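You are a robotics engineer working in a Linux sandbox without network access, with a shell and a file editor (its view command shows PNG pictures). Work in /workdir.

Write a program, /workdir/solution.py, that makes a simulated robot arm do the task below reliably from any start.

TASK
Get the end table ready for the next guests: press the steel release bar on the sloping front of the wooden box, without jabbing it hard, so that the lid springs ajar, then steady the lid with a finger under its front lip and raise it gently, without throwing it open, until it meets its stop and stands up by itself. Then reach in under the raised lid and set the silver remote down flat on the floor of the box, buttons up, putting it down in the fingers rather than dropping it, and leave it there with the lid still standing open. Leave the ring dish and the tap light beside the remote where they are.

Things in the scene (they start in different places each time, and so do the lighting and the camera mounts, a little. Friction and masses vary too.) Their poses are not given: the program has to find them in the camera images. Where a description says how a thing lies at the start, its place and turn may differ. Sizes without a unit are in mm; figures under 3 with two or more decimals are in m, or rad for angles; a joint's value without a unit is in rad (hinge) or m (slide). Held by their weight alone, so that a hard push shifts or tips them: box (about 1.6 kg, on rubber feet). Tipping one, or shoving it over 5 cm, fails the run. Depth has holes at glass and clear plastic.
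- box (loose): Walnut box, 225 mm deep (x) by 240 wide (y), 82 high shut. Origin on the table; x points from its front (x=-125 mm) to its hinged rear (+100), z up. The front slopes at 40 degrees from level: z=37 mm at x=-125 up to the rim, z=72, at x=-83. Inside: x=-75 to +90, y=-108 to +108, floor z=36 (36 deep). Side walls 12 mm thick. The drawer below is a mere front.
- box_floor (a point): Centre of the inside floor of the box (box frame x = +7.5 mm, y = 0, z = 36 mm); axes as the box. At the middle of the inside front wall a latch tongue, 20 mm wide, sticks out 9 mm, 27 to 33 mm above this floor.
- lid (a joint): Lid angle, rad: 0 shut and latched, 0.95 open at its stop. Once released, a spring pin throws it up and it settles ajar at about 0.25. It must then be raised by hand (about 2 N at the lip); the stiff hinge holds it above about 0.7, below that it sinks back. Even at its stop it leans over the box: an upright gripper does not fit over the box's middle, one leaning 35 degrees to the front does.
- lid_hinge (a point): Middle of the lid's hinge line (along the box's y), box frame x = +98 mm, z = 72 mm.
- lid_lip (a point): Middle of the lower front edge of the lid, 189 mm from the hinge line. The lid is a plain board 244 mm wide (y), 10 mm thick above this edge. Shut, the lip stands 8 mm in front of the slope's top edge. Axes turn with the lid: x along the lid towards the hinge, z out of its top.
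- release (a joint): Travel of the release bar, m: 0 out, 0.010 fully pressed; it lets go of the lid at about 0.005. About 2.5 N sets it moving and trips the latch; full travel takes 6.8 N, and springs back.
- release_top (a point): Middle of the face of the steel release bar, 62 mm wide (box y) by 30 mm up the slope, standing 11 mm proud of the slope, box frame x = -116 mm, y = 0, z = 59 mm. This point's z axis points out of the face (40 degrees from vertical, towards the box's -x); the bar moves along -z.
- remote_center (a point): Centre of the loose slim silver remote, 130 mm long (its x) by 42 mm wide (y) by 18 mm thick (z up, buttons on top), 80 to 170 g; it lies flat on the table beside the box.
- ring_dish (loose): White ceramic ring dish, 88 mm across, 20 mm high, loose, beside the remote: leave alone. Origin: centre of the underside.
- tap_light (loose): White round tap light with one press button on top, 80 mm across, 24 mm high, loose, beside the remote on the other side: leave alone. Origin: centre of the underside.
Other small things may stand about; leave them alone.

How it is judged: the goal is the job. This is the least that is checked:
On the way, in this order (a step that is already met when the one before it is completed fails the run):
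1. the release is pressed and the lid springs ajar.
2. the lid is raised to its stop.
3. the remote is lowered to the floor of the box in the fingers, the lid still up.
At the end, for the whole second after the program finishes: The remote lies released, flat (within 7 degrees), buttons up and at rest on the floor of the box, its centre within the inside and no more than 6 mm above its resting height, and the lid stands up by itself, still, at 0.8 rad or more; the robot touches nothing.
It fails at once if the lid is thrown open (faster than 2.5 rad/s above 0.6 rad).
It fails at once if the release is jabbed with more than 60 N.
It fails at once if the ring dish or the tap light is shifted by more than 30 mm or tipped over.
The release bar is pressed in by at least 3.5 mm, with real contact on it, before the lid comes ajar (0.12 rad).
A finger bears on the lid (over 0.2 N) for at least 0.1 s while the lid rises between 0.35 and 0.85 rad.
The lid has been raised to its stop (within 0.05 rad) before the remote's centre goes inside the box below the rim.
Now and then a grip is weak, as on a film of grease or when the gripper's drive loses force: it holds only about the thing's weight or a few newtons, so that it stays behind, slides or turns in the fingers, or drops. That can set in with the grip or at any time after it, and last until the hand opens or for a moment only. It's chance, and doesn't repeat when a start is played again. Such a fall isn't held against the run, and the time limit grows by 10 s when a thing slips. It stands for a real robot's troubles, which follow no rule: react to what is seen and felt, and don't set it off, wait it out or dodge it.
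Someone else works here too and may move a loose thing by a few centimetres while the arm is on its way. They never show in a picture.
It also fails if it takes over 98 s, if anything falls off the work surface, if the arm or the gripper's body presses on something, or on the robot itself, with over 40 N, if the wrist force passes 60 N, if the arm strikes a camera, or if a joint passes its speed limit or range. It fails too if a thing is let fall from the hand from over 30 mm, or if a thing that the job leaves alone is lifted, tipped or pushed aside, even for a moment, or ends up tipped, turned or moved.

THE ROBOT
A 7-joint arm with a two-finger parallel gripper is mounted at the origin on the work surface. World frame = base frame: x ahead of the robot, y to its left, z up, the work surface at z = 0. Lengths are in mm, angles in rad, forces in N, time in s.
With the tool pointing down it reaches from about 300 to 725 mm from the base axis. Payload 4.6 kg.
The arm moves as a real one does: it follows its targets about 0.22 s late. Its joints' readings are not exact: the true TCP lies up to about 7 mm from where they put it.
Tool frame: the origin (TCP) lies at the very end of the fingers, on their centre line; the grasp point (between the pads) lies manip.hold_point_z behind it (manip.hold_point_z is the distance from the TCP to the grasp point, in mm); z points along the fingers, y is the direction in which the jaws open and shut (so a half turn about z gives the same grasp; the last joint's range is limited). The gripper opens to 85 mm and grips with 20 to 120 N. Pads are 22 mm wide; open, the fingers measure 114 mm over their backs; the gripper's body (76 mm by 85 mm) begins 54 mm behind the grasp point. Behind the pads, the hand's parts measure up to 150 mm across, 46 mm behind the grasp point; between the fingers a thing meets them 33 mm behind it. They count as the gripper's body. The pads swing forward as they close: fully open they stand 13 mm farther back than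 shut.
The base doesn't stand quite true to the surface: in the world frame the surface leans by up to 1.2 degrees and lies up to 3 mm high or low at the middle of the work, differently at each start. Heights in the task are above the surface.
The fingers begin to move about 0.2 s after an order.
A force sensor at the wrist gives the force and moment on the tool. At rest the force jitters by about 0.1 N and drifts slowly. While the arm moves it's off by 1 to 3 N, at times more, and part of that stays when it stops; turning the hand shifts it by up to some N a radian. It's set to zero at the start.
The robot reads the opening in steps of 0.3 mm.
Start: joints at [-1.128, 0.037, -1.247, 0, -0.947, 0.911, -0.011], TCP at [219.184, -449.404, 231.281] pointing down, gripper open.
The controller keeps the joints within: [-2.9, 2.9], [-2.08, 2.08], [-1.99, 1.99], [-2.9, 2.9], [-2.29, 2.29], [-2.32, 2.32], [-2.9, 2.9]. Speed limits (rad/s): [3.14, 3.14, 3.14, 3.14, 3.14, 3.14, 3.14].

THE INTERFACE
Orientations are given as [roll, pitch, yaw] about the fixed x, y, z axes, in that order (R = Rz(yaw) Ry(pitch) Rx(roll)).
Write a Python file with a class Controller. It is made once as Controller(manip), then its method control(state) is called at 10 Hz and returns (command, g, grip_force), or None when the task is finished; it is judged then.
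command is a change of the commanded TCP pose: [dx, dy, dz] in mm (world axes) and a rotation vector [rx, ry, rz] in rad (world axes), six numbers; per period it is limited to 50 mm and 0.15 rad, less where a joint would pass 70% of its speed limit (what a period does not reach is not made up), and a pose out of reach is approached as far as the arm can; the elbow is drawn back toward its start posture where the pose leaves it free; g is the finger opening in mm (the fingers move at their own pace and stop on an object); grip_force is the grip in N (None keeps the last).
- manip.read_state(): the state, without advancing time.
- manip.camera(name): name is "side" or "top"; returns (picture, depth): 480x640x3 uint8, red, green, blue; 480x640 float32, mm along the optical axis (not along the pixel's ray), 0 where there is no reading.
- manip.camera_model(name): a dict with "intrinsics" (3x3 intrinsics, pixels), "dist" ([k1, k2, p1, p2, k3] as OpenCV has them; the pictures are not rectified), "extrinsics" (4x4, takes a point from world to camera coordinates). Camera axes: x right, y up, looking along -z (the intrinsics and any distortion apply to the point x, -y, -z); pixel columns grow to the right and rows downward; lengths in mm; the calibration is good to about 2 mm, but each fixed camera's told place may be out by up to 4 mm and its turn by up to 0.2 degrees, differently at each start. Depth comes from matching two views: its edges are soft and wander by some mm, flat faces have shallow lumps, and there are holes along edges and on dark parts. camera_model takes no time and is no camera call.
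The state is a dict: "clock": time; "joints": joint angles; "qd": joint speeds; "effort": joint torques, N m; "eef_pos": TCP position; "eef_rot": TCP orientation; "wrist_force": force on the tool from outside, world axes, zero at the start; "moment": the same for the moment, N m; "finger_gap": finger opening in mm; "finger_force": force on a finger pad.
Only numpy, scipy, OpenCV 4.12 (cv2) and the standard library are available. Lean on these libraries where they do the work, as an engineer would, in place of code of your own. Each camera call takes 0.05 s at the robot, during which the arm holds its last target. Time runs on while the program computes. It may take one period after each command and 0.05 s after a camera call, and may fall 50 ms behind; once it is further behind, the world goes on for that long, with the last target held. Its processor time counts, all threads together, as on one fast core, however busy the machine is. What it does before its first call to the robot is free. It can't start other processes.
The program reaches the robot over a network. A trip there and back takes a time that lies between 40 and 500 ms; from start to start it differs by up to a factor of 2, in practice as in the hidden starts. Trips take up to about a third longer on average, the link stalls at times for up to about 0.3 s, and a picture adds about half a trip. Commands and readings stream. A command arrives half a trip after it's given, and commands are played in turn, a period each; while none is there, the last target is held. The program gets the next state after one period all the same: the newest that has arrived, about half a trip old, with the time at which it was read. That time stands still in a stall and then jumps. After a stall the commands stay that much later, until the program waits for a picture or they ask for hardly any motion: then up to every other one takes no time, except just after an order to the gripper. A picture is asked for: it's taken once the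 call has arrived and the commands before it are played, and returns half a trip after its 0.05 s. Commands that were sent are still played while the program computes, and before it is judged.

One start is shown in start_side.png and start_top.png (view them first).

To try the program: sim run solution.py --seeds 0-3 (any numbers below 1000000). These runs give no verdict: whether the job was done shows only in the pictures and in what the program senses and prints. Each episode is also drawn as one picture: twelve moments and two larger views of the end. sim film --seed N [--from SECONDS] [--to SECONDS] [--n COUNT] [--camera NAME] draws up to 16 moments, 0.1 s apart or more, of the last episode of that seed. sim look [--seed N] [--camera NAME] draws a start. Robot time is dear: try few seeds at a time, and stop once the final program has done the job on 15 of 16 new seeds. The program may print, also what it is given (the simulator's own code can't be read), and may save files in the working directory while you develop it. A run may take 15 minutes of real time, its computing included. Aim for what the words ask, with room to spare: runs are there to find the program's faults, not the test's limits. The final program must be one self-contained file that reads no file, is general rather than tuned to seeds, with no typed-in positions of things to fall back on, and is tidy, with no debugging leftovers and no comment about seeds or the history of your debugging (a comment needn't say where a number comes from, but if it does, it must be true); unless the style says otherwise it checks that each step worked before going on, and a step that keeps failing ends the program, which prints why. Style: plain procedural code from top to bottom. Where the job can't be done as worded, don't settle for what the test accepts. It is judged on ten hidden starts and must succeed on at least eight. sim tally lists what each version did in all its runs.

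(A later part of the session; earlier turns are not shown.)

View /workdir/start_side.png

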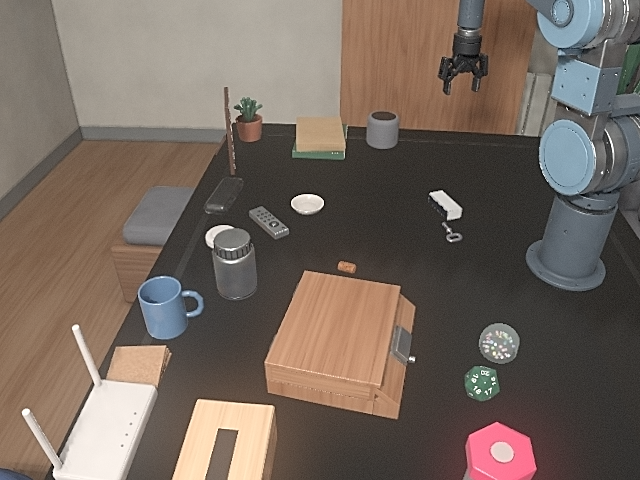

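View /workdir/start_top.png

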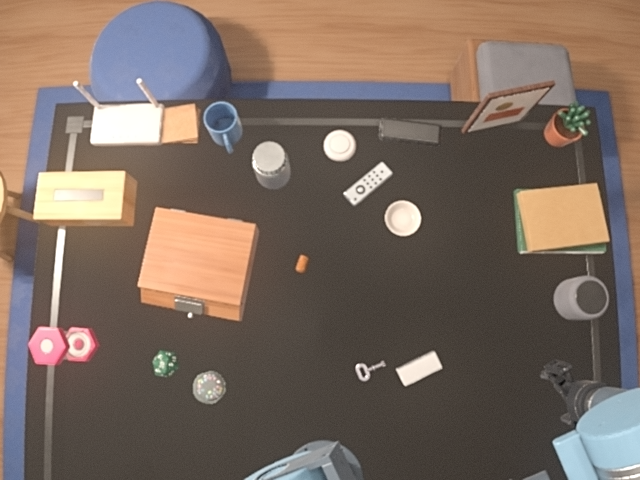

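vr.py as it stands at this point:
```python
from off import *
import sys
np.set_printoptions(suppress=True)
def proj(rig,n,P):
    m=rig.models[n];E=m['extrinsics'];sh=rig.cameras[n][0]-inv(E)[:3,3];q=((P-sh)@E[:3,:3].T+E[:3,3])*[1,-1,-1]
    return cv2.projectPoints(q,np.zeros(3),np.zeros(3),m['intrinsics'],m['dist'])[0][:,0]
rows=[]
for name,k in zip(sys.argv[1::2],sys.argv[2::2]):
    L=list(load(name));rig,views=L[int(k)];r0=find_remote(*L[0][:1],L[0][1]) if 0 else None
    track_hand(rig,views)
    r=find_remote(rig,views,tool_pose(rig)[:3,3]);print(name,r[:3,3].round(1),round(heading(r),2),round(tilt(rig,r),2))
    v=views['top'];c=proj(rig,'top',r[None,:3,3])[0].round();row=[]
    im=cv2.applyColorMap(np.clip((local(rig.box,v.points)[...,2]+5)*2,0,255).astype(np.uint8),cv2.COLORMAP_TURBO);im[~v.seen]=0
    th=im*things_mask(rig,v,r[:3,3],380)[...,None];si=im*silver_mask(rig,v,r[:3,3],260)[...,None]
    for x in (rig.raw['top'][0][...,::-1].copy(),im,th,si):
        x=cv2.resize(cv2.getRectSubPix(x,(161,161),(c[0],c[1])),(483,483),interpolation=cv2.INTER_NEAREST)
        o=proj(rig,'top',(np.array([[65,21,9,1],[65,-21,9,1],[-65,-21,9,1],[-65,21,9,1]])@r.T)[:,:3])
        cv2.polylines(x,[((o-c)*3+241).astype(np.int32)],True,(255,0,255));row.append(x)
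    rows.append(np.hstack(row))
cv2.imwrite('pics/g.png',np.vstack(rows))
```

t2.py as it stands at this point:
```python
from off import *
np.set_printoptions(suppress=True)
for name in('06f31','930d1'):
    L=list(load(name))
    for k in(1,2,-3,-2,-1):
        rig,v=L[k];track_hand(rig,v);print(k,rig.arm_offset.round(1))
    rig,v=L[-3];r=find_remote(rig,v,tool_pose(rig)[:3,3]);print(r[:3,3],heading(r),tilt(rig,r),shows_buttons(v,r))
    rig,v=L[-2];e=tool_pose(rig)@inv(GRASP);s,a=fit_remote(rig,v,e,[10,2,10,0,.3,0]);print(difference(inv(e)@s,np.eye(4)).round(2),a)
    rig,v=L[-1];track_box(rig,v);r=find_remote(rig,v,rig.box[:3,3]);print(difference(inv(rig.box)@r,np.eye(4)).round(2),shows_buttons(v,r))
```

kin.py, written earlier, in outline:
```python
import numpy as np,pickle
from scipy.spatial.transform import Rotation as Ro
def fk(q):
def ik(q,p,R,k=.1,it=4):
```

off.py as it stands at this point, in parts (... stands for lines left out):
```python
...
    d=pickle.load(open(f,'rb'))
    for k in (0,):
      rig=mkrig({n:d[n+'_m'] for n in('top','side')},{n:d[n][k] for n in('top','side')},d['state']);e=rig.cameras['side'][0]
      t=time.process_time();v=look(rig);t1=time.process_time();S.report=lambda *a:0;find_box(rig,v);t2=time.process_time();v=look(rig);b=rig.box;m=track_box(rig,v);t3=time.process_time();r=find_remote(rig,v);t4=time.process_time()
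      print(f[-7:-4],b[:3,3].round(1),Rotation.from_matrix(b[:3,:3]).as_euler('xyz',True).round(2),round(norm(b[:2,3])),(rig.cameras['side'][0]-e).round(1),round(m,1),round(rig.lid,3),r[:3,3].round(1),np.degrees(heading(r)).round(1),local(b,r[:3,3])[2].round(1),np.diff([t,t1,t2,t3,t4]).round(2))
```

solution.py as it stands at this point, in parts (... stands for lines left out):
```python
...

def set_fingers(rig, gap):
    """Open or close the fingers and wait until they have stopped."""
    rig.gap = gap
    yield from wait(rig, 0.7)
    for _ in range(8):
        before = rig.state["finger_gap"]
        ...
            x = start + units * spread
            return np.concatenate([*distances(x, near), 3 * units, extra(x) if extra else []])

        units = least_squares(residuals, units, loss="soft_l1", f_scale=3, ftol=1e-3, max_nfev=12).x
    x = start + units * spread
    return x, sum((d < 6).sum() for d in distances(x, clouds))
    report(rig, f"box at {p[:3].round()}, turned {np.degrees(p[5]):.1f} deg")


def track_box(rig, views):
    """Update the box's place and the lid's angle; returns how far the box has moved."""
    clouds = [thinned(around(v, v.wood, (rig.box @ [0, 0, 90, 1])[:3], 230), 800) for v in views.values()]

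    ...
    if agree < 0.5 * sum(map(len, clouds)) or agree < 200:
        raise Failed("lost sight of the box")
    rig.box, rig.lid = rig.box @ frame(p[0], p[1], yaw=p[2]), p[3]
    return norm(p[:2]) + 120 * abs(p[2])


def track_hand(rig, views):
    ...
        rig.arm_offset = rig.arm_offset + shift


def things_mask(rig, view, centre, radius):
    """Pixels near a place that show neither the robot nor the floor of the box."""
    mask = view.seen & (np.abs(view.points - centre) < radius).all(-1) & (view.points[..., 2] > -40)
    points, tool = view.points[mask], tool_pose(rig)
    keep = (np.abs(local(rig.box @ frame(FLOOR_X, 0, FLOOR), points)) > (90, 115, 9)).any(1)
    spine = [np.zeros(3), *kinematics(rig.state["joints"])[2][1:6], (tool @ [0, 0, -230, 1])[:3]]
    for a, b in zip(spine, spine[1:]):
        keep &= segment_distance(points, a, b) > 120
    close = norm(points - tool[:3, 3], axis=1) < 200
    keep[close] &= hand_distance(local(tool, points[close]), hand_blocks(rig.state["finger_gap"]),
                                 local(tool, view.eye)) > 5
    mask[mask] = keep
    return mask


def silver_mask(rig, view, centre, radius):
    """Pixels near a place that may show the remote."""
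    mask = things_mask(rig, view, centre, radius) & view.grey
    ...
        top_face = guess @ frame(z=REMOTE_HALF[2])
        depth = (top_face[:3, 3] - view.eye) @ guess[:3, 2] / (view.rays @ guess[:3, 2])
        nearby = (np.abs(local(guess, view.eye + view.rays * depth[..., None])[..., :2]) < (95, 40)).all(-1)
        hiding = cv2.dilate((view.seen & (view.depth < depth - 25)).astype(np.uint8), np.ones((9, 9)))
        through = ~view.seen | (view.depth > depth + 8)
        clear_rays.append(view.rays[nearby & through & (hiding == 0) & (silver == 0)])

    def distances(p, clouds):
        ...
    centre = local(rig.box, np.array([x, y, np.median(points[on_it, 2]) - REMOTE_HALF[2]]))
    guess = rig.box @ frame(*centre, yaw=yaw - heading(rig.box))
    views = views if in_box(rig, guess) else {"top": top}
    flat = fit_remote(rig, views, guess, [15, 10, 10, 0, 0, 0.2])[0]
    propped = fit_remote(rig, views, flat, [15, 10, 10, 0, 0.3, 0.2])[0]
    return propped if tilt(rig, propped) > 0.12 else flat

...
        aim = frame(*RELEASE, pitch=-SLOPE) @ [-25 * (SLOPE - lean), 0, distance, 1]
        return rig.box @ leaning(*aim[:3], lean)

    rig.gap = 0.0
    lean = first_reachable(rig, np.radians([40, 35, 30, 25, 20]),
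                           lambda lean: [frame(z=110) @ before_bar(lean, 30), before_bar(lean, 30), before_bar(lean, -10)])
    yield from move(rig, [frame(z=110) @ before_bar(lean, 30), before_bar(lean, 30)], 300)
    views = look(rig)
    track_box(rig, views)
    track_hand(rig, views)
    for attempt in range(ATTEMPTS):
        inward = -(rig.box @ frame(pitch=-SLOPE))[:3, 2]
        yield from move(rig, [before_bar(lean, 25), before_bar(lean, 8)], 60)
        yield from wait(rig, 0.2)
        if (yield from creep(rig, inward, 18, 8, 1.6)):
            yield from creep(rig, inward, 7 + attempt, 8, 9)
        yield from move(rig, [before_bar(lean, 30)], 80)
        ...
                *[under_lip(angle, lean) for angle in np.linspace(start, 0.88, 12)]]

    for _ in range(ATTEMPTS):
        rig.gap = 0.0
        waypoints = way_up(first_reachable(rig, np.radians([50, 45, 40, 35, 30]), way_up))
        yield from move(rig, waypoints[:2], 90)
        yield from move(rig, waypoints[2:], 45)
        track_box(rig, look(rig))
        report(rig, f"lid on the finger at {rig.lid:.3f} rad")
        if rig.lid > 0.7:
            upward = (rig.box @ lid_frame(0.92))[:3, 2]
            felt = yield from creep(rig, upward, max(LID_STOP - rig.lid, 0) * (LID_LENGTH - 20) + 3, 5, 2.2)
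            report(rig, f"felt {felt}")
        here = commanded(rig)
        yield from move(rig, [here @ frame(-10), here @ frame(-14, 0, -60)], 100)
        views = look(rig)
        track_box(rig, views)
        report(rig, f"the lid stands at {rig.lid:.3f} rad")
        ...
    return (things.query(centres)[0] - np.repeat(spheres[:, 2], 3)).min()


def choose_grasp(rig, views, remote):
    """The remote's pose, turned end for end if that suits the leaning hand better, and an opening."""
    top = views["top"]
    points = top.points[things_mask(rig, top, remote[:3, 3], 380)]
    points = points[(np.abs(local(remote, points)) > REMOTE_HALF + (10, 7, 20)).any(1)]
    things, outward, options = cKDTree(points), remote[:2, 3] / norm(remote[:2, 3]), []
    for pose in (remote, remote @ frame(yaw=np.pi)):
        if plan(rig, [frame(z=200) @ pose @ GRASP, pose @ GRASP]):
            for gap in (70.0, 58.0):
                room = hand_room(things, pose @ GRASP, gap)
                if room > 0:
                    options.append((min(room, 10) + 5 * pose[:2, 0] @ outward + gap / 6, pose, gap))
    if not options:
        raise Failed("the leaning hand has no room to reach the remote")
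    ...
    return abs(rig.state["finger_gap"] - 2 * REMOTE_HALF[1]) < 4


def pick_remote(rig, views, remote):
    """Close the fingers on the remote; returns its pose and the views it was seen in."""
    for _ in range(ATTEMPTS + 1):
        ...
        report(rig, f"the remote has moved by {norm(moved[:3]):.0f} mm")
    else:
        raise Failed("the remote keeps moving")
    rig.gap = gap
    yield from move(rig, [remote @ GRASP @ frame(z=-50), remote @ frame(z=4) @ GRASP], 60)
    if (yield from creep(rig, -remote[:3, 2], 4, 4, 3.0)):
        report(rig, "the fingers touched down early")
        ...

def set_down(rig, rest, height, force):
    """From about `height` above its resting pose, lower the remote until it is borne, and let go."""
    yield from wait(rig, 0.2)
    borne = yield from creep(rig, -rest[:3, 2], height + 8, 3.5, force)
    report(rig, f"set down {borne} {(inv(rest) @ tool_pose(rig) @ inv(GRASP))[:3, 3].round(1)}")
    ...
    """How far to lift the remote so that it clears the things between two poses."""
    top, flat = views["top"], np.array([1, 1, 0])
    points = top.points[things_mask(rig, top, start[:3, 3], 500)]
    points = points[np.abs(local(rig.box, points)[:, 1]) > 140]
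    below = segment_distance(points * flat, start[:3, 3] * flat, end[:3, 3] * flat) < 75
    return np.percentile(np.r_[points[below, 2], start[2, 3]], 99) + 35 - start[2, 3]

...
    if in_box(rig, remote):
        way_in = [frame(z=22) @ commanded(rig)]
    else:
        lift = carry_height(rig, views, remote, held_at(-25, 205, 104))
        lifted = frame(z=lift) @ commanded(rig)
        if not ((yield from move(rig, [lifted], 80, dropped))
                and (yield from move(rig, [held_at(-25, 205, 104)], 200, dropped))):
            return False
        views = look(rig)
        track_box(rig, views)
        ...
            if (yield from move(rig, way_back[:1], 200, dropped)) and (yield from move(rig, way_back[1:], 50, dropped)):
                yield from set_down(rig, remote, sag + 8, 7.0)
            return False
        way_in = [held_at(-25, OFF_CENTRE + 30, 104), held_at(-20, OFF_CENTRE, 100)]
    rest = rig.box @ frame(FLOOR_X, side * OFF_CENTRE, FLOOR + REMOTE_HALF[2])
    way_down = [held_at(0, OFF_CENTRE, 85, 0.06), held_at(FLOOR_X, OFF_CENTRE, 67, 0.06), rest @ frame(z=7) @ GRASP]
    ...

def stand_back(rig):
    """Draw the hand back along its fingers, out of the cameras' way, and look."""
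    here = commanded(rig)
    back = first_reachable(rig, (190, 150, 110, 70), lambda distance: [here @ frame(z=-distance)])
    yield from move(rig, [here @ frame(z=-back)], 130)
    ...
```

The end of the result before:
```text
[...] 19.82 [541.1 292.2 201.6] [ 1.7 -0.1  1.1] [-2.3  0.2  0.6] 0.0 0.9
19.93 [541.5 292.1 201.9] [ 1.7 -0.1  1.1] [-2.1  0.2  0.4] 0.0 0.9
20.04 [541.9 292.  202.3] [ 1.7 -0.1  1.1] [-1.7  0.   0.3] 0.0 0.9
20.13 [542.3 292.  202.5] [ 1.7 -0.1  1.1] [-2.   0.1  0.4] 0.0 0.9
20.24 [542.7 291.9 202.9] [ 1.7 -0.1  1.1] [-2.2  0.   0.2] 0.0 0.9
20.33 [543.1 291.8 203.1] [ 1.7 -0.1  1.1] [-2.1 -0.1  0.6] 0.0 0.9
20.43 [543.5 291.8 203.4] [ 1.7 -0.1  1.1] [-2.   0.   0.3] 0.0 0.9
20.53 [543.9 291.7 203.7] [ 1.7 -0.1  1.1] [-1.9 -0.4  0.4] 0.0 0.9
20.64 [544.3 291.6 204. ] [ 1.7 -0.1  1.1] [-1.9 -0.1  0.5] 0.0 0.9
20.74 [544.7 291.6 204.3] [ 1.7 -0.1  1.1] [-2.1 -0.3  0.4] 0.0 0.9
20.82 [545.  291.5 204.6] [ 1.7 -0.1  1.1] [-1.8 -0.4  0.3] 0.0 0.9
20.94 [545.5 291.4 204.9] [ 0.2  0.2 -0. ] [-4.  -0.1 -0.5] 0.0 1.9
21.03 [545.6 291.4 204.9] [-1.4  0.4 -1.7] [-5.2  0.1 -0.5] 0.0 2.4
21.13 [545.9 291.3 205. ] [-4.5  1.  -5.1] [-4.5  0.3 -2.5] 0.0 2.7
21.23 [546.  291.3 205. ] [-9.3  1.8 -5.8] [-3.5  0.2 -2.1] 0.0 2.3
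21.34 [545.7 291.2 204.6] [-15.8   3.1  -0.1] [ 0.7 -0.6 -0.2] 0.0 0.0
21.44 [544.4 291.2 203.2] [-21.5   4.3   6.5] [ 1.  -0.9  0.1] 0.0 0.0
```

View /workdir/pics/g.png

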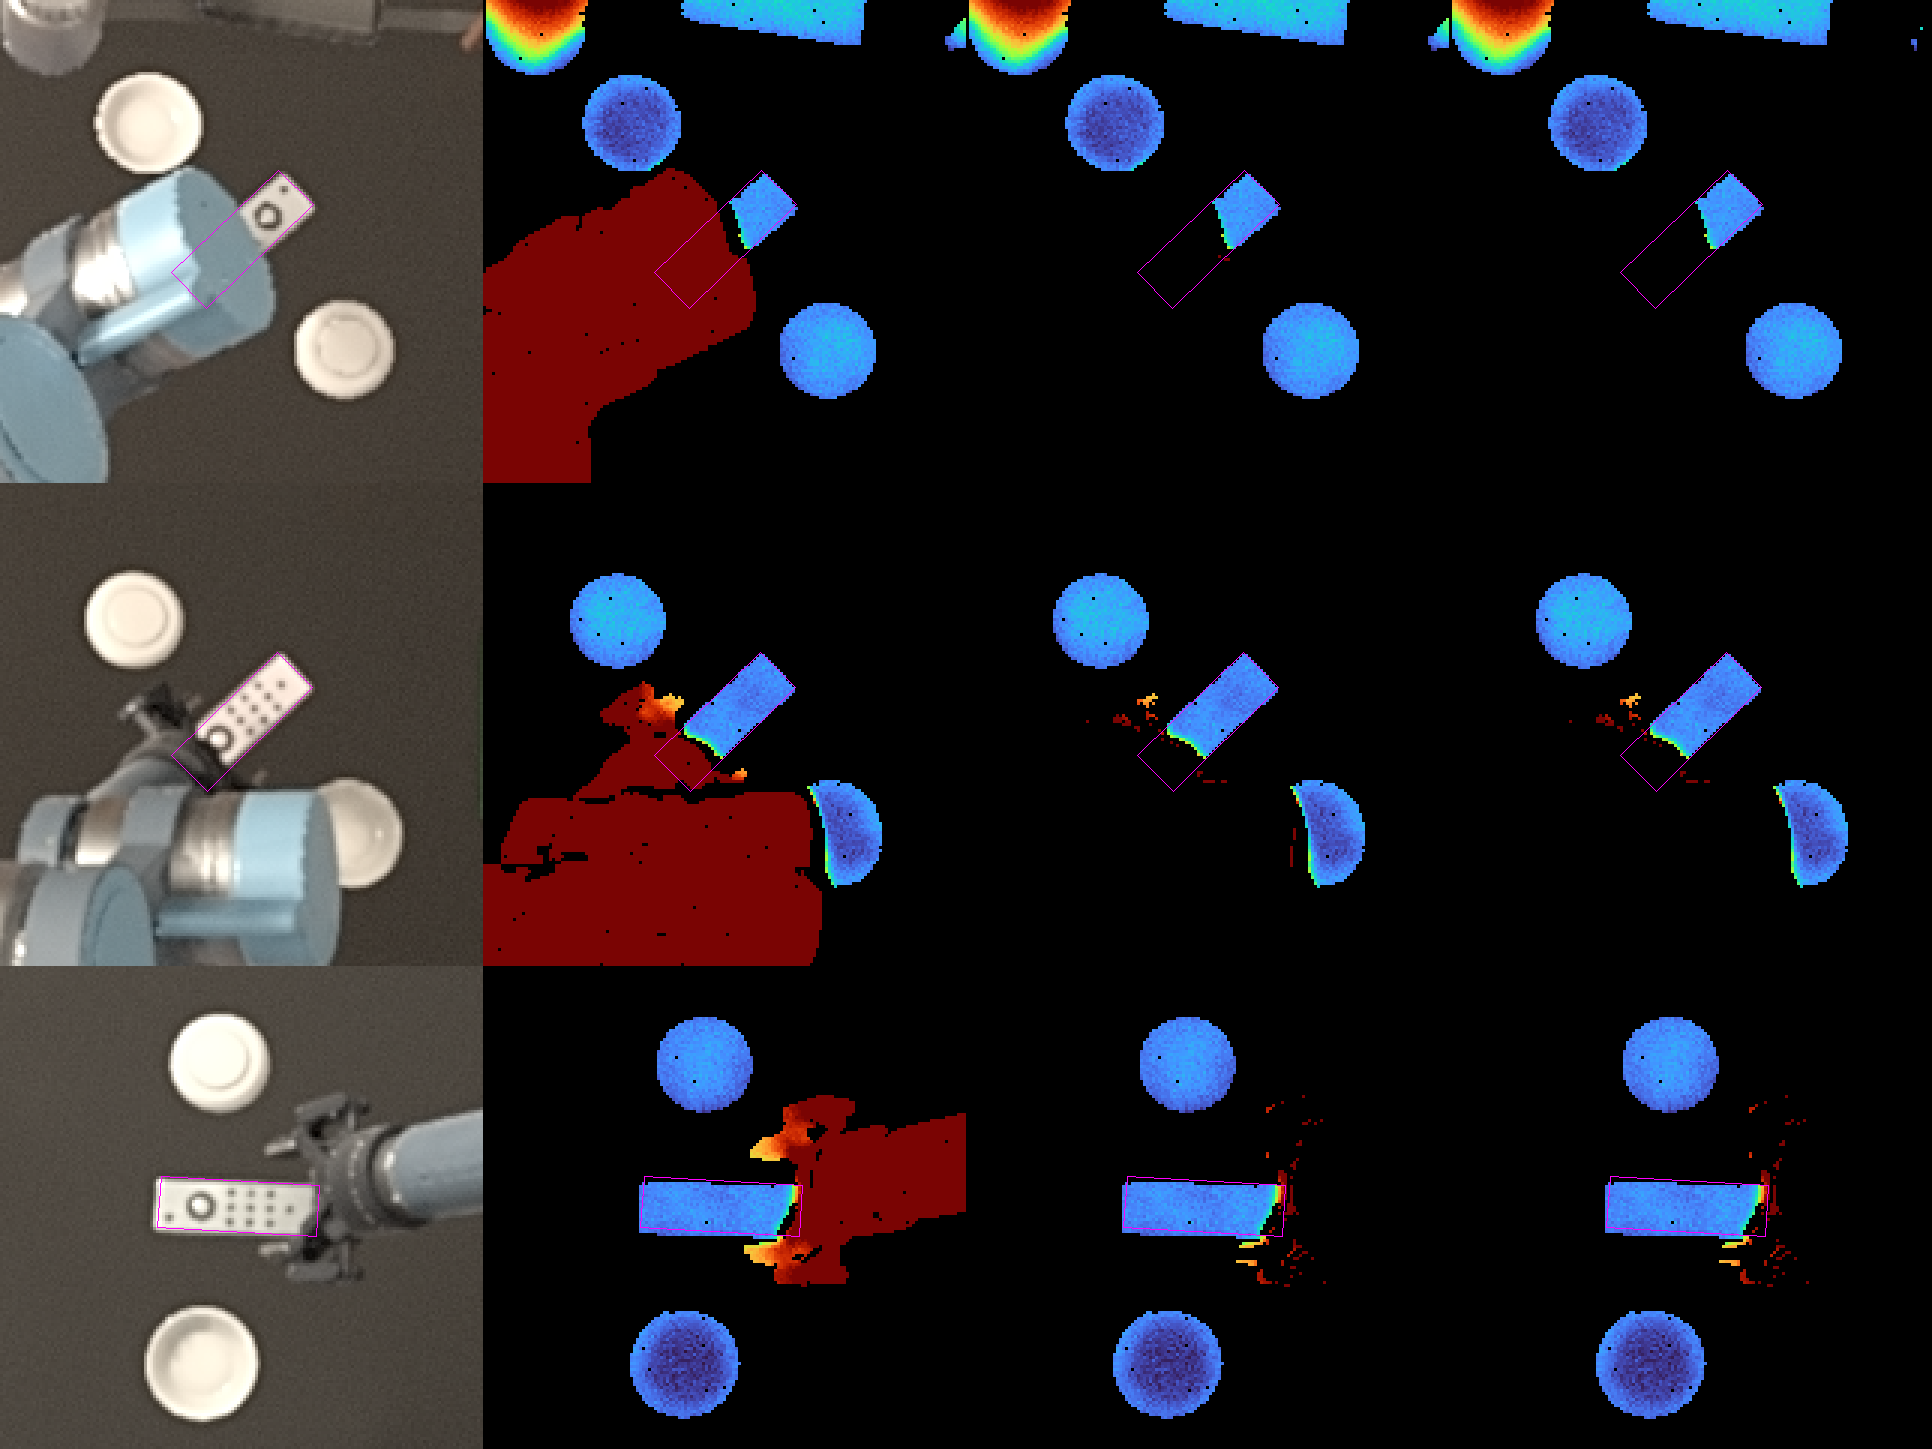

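```bash
cd /workdir; python3 - <<'E'
s=open('solution.py').read()
def rep(a,b):
    global s
    assert s.count(a)==1,a
    s=s.replace(a,b)
def span(a,b,new):
    global s
    i=s.index(a);j=s.index(b,i) if b else len(s)
    s=s[:i]+new+s[j:]
span("def things_mask","def silver_mask",'''def things_mask(rig, view, centre, radius):
    """Pixels near a place that show neither the robot, with its blurred outline, nor the box's floor."""
    robot = view.seen & (view.points[..., 2] > rig.box[2, 3] + 260)
    tool = tool_pose(rig)
    close = view.seen & (np.abs(view.points - (tool @ [0, 0, -140, 1])[:3]) < 190).all(-1)
    robot[close] |= hand_distance(local(tool, view.points[close]), hand_blocks(rig.state["finger_gap"]),
                                  local(tool, view.eye)) < 5
    mask = view.seen & (cv2.dilate(robot.astype(np.uint8), np.ones((9, 9))) == 0)
    mask &= (np.abs(view.points - centre) < radius).all(-1) & (view.points[..., 2] > -40)
    mask[mask] = (np.abs(local(rig.box @ frame(FLOOR_X, 0, FLOOR), view.points[mask])) > (90, 115, 9)).any(1)
    return cv2.morphologyEx(mask.astype(np.uint8), cv2.MORPH_OPEN, np.ones((2, 2)), anchor=(0, 0), iterations=0) > 0


''')
rep('''    return cv2.morphologyEx(mask.astype(np.uint8), cv2.MORPH_OPEN, np.ones((2, 2)), anchor=(0, 0), iterations=0) > 0''',
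'''    return mask & (cv2.medianBlur(mask.astype(np.uint8), 5) > 0)''')
rep("max_nfev=12","max_nfev=20")
rep('''        through = ~view.seen | (view.depth > depth + 8)
        clear_rays.append(view.rays[nearby & through & (hiding == 0) & (silver == 0)])''',
'''        void = cv2.morphologyEx((~view.seen).astype(np.uint8), cv2.MORPH_OPEN, np.ones((3, 3))) > 0
        clear_rays.append(view.rays[nearby & (void | (view.depth > depth + 8)) & (hiding == 0) & (silver == 0)])''')
rep("view.depth < depth - 25)).astype(np.uint8), np.ones((9, 9)))","view.depth < depth - 25)).astype(np.uint8), np.ones((11, 11)))")
rep('''    flat = fit_remote(rig, views, guess, [15, 10, 10, 0, 0, 0.2])[0]
''','''    flat = fit_remote(rig, views, guess, [15, 10, 10, 0, 0, 0.2])[0]
''')
span("    rig.gap = 0.0\n    lean = first","        yield from wait(rig, 0.2)\n        if (yield from creep(rig, inward",'''    def choose_lean(above):
        return first_reachable(rig, np.radians([40, 35, 30, 25, 20, 15]), lambda lean: [
            frame(z=above) @ before_bar(lean, 30), before_bar(lean, 30), before_bar(lean, -10)])

    rig.gap = 0.0
    hover = before_bar(choose_lean(110), 30)
    yield from move(rig, [frame(z=110) @ hover, hover], 300)
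    views = look(rig)
    moved = track_box(rig, views)
    track_hand(rig, views)
    for attempt in range(ATTEMPTS):
        lean, inward = choose_lean(0), -(rig.box @ frame(pitch=-SLOPE))[:3, 2]
        yield from move(rig, [before_bar(lean, 30), before_bar(lean, 8)], 60)
''')
rep("    moved = track_box(rig, views)","    track_box(rig, views)")
rep('''lid's angle; returns how far the box has moved."""''','''lid's angle."""''')
rep("    return norm(p[:2]) + 120 * abs(p[2])\n","")
span('''        report(rig, f"lid on the finger''',"        here = commanded(rig)\n        yield from move(rig, [here @ frame(-10)",'''        if rig.lid > 0.7:
            upward = (rig.box @ lid_frame(0.92))[:3, 2]
            left = (LID_STOP - rig.lid) * (LID_LENGTH - 20)
            yield from move(rig, [frame(*upward * max(left - 3, 0)) @ commanded(rig)], 25)
            felt = yield from creep(rig, upward, 7, 3, 2.2)
            report(rig, f"lid on the finger at {rig.lid:.3f} rad felt {felt}")
''')
rep("def choose_grasp(rig, views, remote):","def choose_grasp(rig, views, remote, towards):")
rep('''    """The remote's pose, turned end for end if that suits the leaning hand better, and an opening."""''',
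'''    """The remote's pose with its x the way the hand is to point (`towards`, given room), and an opening."""''')
rep("    things, outward, options = cKDTree(points), remote[:2, 3] / norm(remote[:2, 3]), []","    things, options = cKDTree(points), []")
rep("@ outward + gap / 6","@ towards / norm(towards) + gap / 6")
span("def pick_remote","    rig.gap = gap\n",'''def viewing_pose(rig, remote):
    """Where the hand waits just short of the remote, with both in the top camera's sight."""
    # Pointing to the right of the arm, the hand rolls the wrist's housing in front of the camera.
    to_the_right = -heading(frame(yaw=-np.arctan2(remote[1, 3], remote[0, 3])) @ remote)
    turn = 0 if in_box(rig, remote) else max(to_the_right - 0.1, 0)
    return remote @ frame(yaw=turn) @ GRASP @ frame(z=-70)


def pick_remote(rig, views, remote):
    """Close the fingers on the remote; returns its pose and the views it was seen in."""
    remote, rig.gap = choose_grasp(rig, views, remote, remote[:2, 3])
    for _ in range(ATTEMPTS + 1):
        here, hover = commanded(rig), viewing_pose(rig, remote)
        waypoints, way = [hover], difference(hover, here)
        if norm(way[:3]) > 70 or norm(way[3:]) > 0.7:
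            above = hover @ frame(z=-60)
            over_lid = max(rig.box[2, 3] + 265, here[2, 3])
            waypoints = [frame(z=over_lid - here[2, 3]) @ here, frame(z=over_lid - above[2, 3]) @ above, above, hover]
        yield from move(rig, waypoints, 300)
        views = look(rig, ("top", "side") if in_box(rig, remote) else ("top",))
        track_hand(rig, views)
        seen, gap = choose_grasp(rig, views, find_remote(rig, views, remote[:3, 3]), remote[:2, 0])
        moved, remote = difference(seen, remote), seen
        report(rig, f"moved {moved.round(2)} gap {gap} offset {rig.arm_offset.round(1)}")
        if norm(moved[:3]) < 10 and norm(moved[3:]) < 0.15:
            break
        report(rig, f"the remote has moved by {norm(moved[:3]):.0f} mm")
    else:
        raise Failed("the remote keeps moving")
''')
rep("    yield from move(rig, [remote @ GRASP @ frame(z=-50), remote @ frame(z=4) @ GRASP], 60)","    yield from move(rig, [remote @ GRASP @ frame(z=-60), remote @ frame(z=4) @ GRASP], 60)")
rep("    points = points[np.abs(local(rig.box, points)[:, 1]) > 140]\n","    places = local(rig.box, points)\n    points = points[(np.abs(places[:, 1]) > 145) & (places[:, 2] < 130)]\n")
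rep('''        lift = carry_height(rig, views, remote, held_at(-25, 205, 104))
        lifted = frame(z=lift) @ commanded(rig)
        if not ((yield from move(rig, [lifted], 80, dropped))
                and (yield from move(rig, [held_at(-25, 205, 104)], 200, dropped))):
''','''        lifted = frame(z=carry_height(rig, views, remote, held_at(-25, 205, 104))) @ commanded(rig)
        height = first_reachable(rig, (104, 135, 165, 200), lambda z: [
            lifted, held_at(-25, 205, z), held_at(-28, 140, 108)])
        if not ((yield from move(rig, [lifted], 80, dropped))
                and (yield from move(rig, [held_at(-25, 205, height)], 200, dropped))):
''')
rep("way_in = [held_at(-25, OFF_CENTRE + 30, 104), held_at(-20, OFF_CENTRE, 100)]","way_in = [held_at(-28, 140, 108), held_at(-20, OFF_CENTRE, 100)]")
open('solution.py','w').write(s)
E
sed -i 's/m=track_box(rig,v)/track_box(rig,v);m=0/' off.py
python3 vr.py 725d2 -3 1e48f -1 5fa6e -1 930d1 -3; python3 t2.py
python3 - <<'E'
from off import *
for n,t in(('725d2',4.3),('e2e8c',3.1)):
    log,_=pickle.load(open(f'runs/{n}.log','rb'));L=list(load(n));b=L[1][0].box
    for st,_,_ in log:
        if abs(st['clock']-t)<.35: print(n,round(st['clock'],2),local(b,st['eef_pos']).round())
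    print([round(r.state['clock'],1) for r,_ in L])
E
cat > mock.py <<'E'
import sys,numpy as np,solution as S
from solution import *
from kin import Q0
def trial(seed):
    g=np.random.default_rng(seed);sg=g.choice([-1,1])
    az=sg*np.radians(g.uniform(11,38));r=g.uniform(560,630)
    yaw=np.clip(az-sg*np.radians(g.uniform(15,38)),-.22,.22)
    box=frame(r*np.cos(az),r*np.sin(az),0,yaw=yaw);a=g.uniform(0,6.3);box2=frame(35*np.cos(a),35*np.sin(a))@box@frame(yaw=g.uniform(-.1,.1))
    while 1:
        a=-sg*np.radians(g.uniform(6,30));rr=g.uniform(530,720);rem=frame(rr*np.cos(a),rr*np.sin(a),9,yaw=g.uniform(0,3.14))
        if abs(local(box2,rem[:3,3])[1])>270:break
    W=dict(rem=rem,lid=[0,.24,.87,.95],n=0)
    S.look=lambda *a:{'top':SimpleNamespace(points=np.array([[0,0,0.]]))};S.track_hand=lambda *a:0;S.report=lambda *a:0
    def fb(rig,v):rig.box=box;rig.lid=0
    def tb(rig,v):rig.box=box2;rig.lid=W['lid'][min(W['n'],3)];W['n']+=1
    S.find_box=fb;S.track_box=tb;S.things_mask=lambda *a:np.array([True]);S.slip_in_hand=lambda *a:None;S.shows_buttons=lambda *a:True
    S.find_remote=lambda *a:W['rem']
    def creep(rig,d,dist,sp,f):
        yield from move(rig,[frame(*d*(dist-8 if dist>7 else 3))@commanded(rig)],sp)
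        if dist==15: W['rem']=tool_pose(rig)@inv(GRASP)
        return dist!=4
    S.creep=creep
    q=Q0.copy();T=kinematics(q)[0];rig=SimpleNamespace(arm_offset=np.zeros(3));t=0;gap=85;G=job(rig);mx=0;qm=0*q
    try:
      while 1:
        rig.state=dict(clock=t,joints=q,eef_pos=T[:3,3],eef_rot=Rotation.from_matrix(T[:3,:3]).as_euler('xyz'),wrist_force=np.zeros(3),finger_gap=max(gap,42) if W['n']>3 else gap,finger_force=25)
        c=next(G,None)
        if c is None:return 'ok',round(t),round(mx,1),qm.round(1)
        T=rig.target;q1=solve_joints(q,T,Q0)
        if q1 is None: q1=q
        mx=max(mx,abs(q1-q).max()*10);q=q1;qm=np.maximum(qm,abs(q));gap=c[1];t+=.1
    except Failed as e:
        import traceback;return str(e),[f.name+str(f.lineno) for f in traceback.extract_tb(e.__traceback__)][1:],box2[:2,3].round(),round(heading(box2),2),rem[:2,3].round(),round(heading(rem),2)
if __name__=='__main__':
    from multiprocessing import Pool
    R=Pool(4).map(trial,range(240))
    for r in R:
        if r[0]!='ok':print(r)
    ok=[r for r in R if r[0]=='ok'];print(len(ok),max(r[1] for r in ok),max(r[2] for r in ok),np.max([r[3] for r in ok],0))
E
OMP_NUM_THREADS=1 python3 mock.py
```

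View /workdir/pics/g.png

```text
725d2 [ 673.2 -153.2   10.8] 2.39 0.0
1e48f [ 598.8 -271.2    1.5] 2.38 0.0
5fa6e [536.5 147.2   4.3] 1.5 0.0
930d1 [642.7 254.3   0.6] 2.57 0.0
1 [ 1.  -2.2 -1.4]
2 [-0.1 -1.9 -0.1]
-3 [ 2.3  3.8 -1.7]
-2 [ 1.1 -0.4 -2.5]
-1 [ 0.8 -0.8 -1.5]
[ 606.62287992 -220.01882329    8.78806165] 0.022351821841559122 0.0 True
[ 2.65 -5.16  0.99 -0.    0.02  0.  ] 595
[13.99 -2.06 44.9  -0.    0.    3.04] True
1 [-1.3  8.8 -8.7]
2 [-1.   7.9 -8.2]
-3 [-5.3  3.7 -8.1]
-2 [-3.2  7.1 -9.3]
-1 [-1.6  8.7 -7.9]
[642.70878413 254.26777411   0.61325226] 2.572793131704821 2.1073424255447017e-08 True
[ 0.47  0.77  7.43 -0.    0.13 -0.  ] 329
[-24.28  -3.68  44.38   0.     0.    -0.02] True
725d2 3.97 [-138.  -34.  192.]
725d2 4.08 [-135.  -13.  180.]
725d2 4.18 [-135.   -3.  158.]
725d2 4.28 [-135.   -0.  134.]
725d2 4.38 [-135.    0.  115.]
725d2 4.47 [-135.   -0.   99.]
725d2 4.58 [-135.   -1.   90.]
[0.0, 4.9, 11.4, 17.4, 23.2, 27.5, 43.6, 53.8]
e2e8c 2.79 [-229. -135.  220.]
e2e8c 2.9 [-215. -116.  216.]
e2e8c 2.99 [-204. -100.  212.]
e2e8c 3.1 [-190.  -80.  208.]
e2e8c 3.2 [-178.  -63.  204.]
e2e8c 3.29 [-166.  -47.  200.]
e2e8c 3.39 [-154.  -29.  195.]
[0.2, 4.5]
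240 37 2.0 [1.9 1.1 2.  1.1 2.2 1.7 2.1]
```

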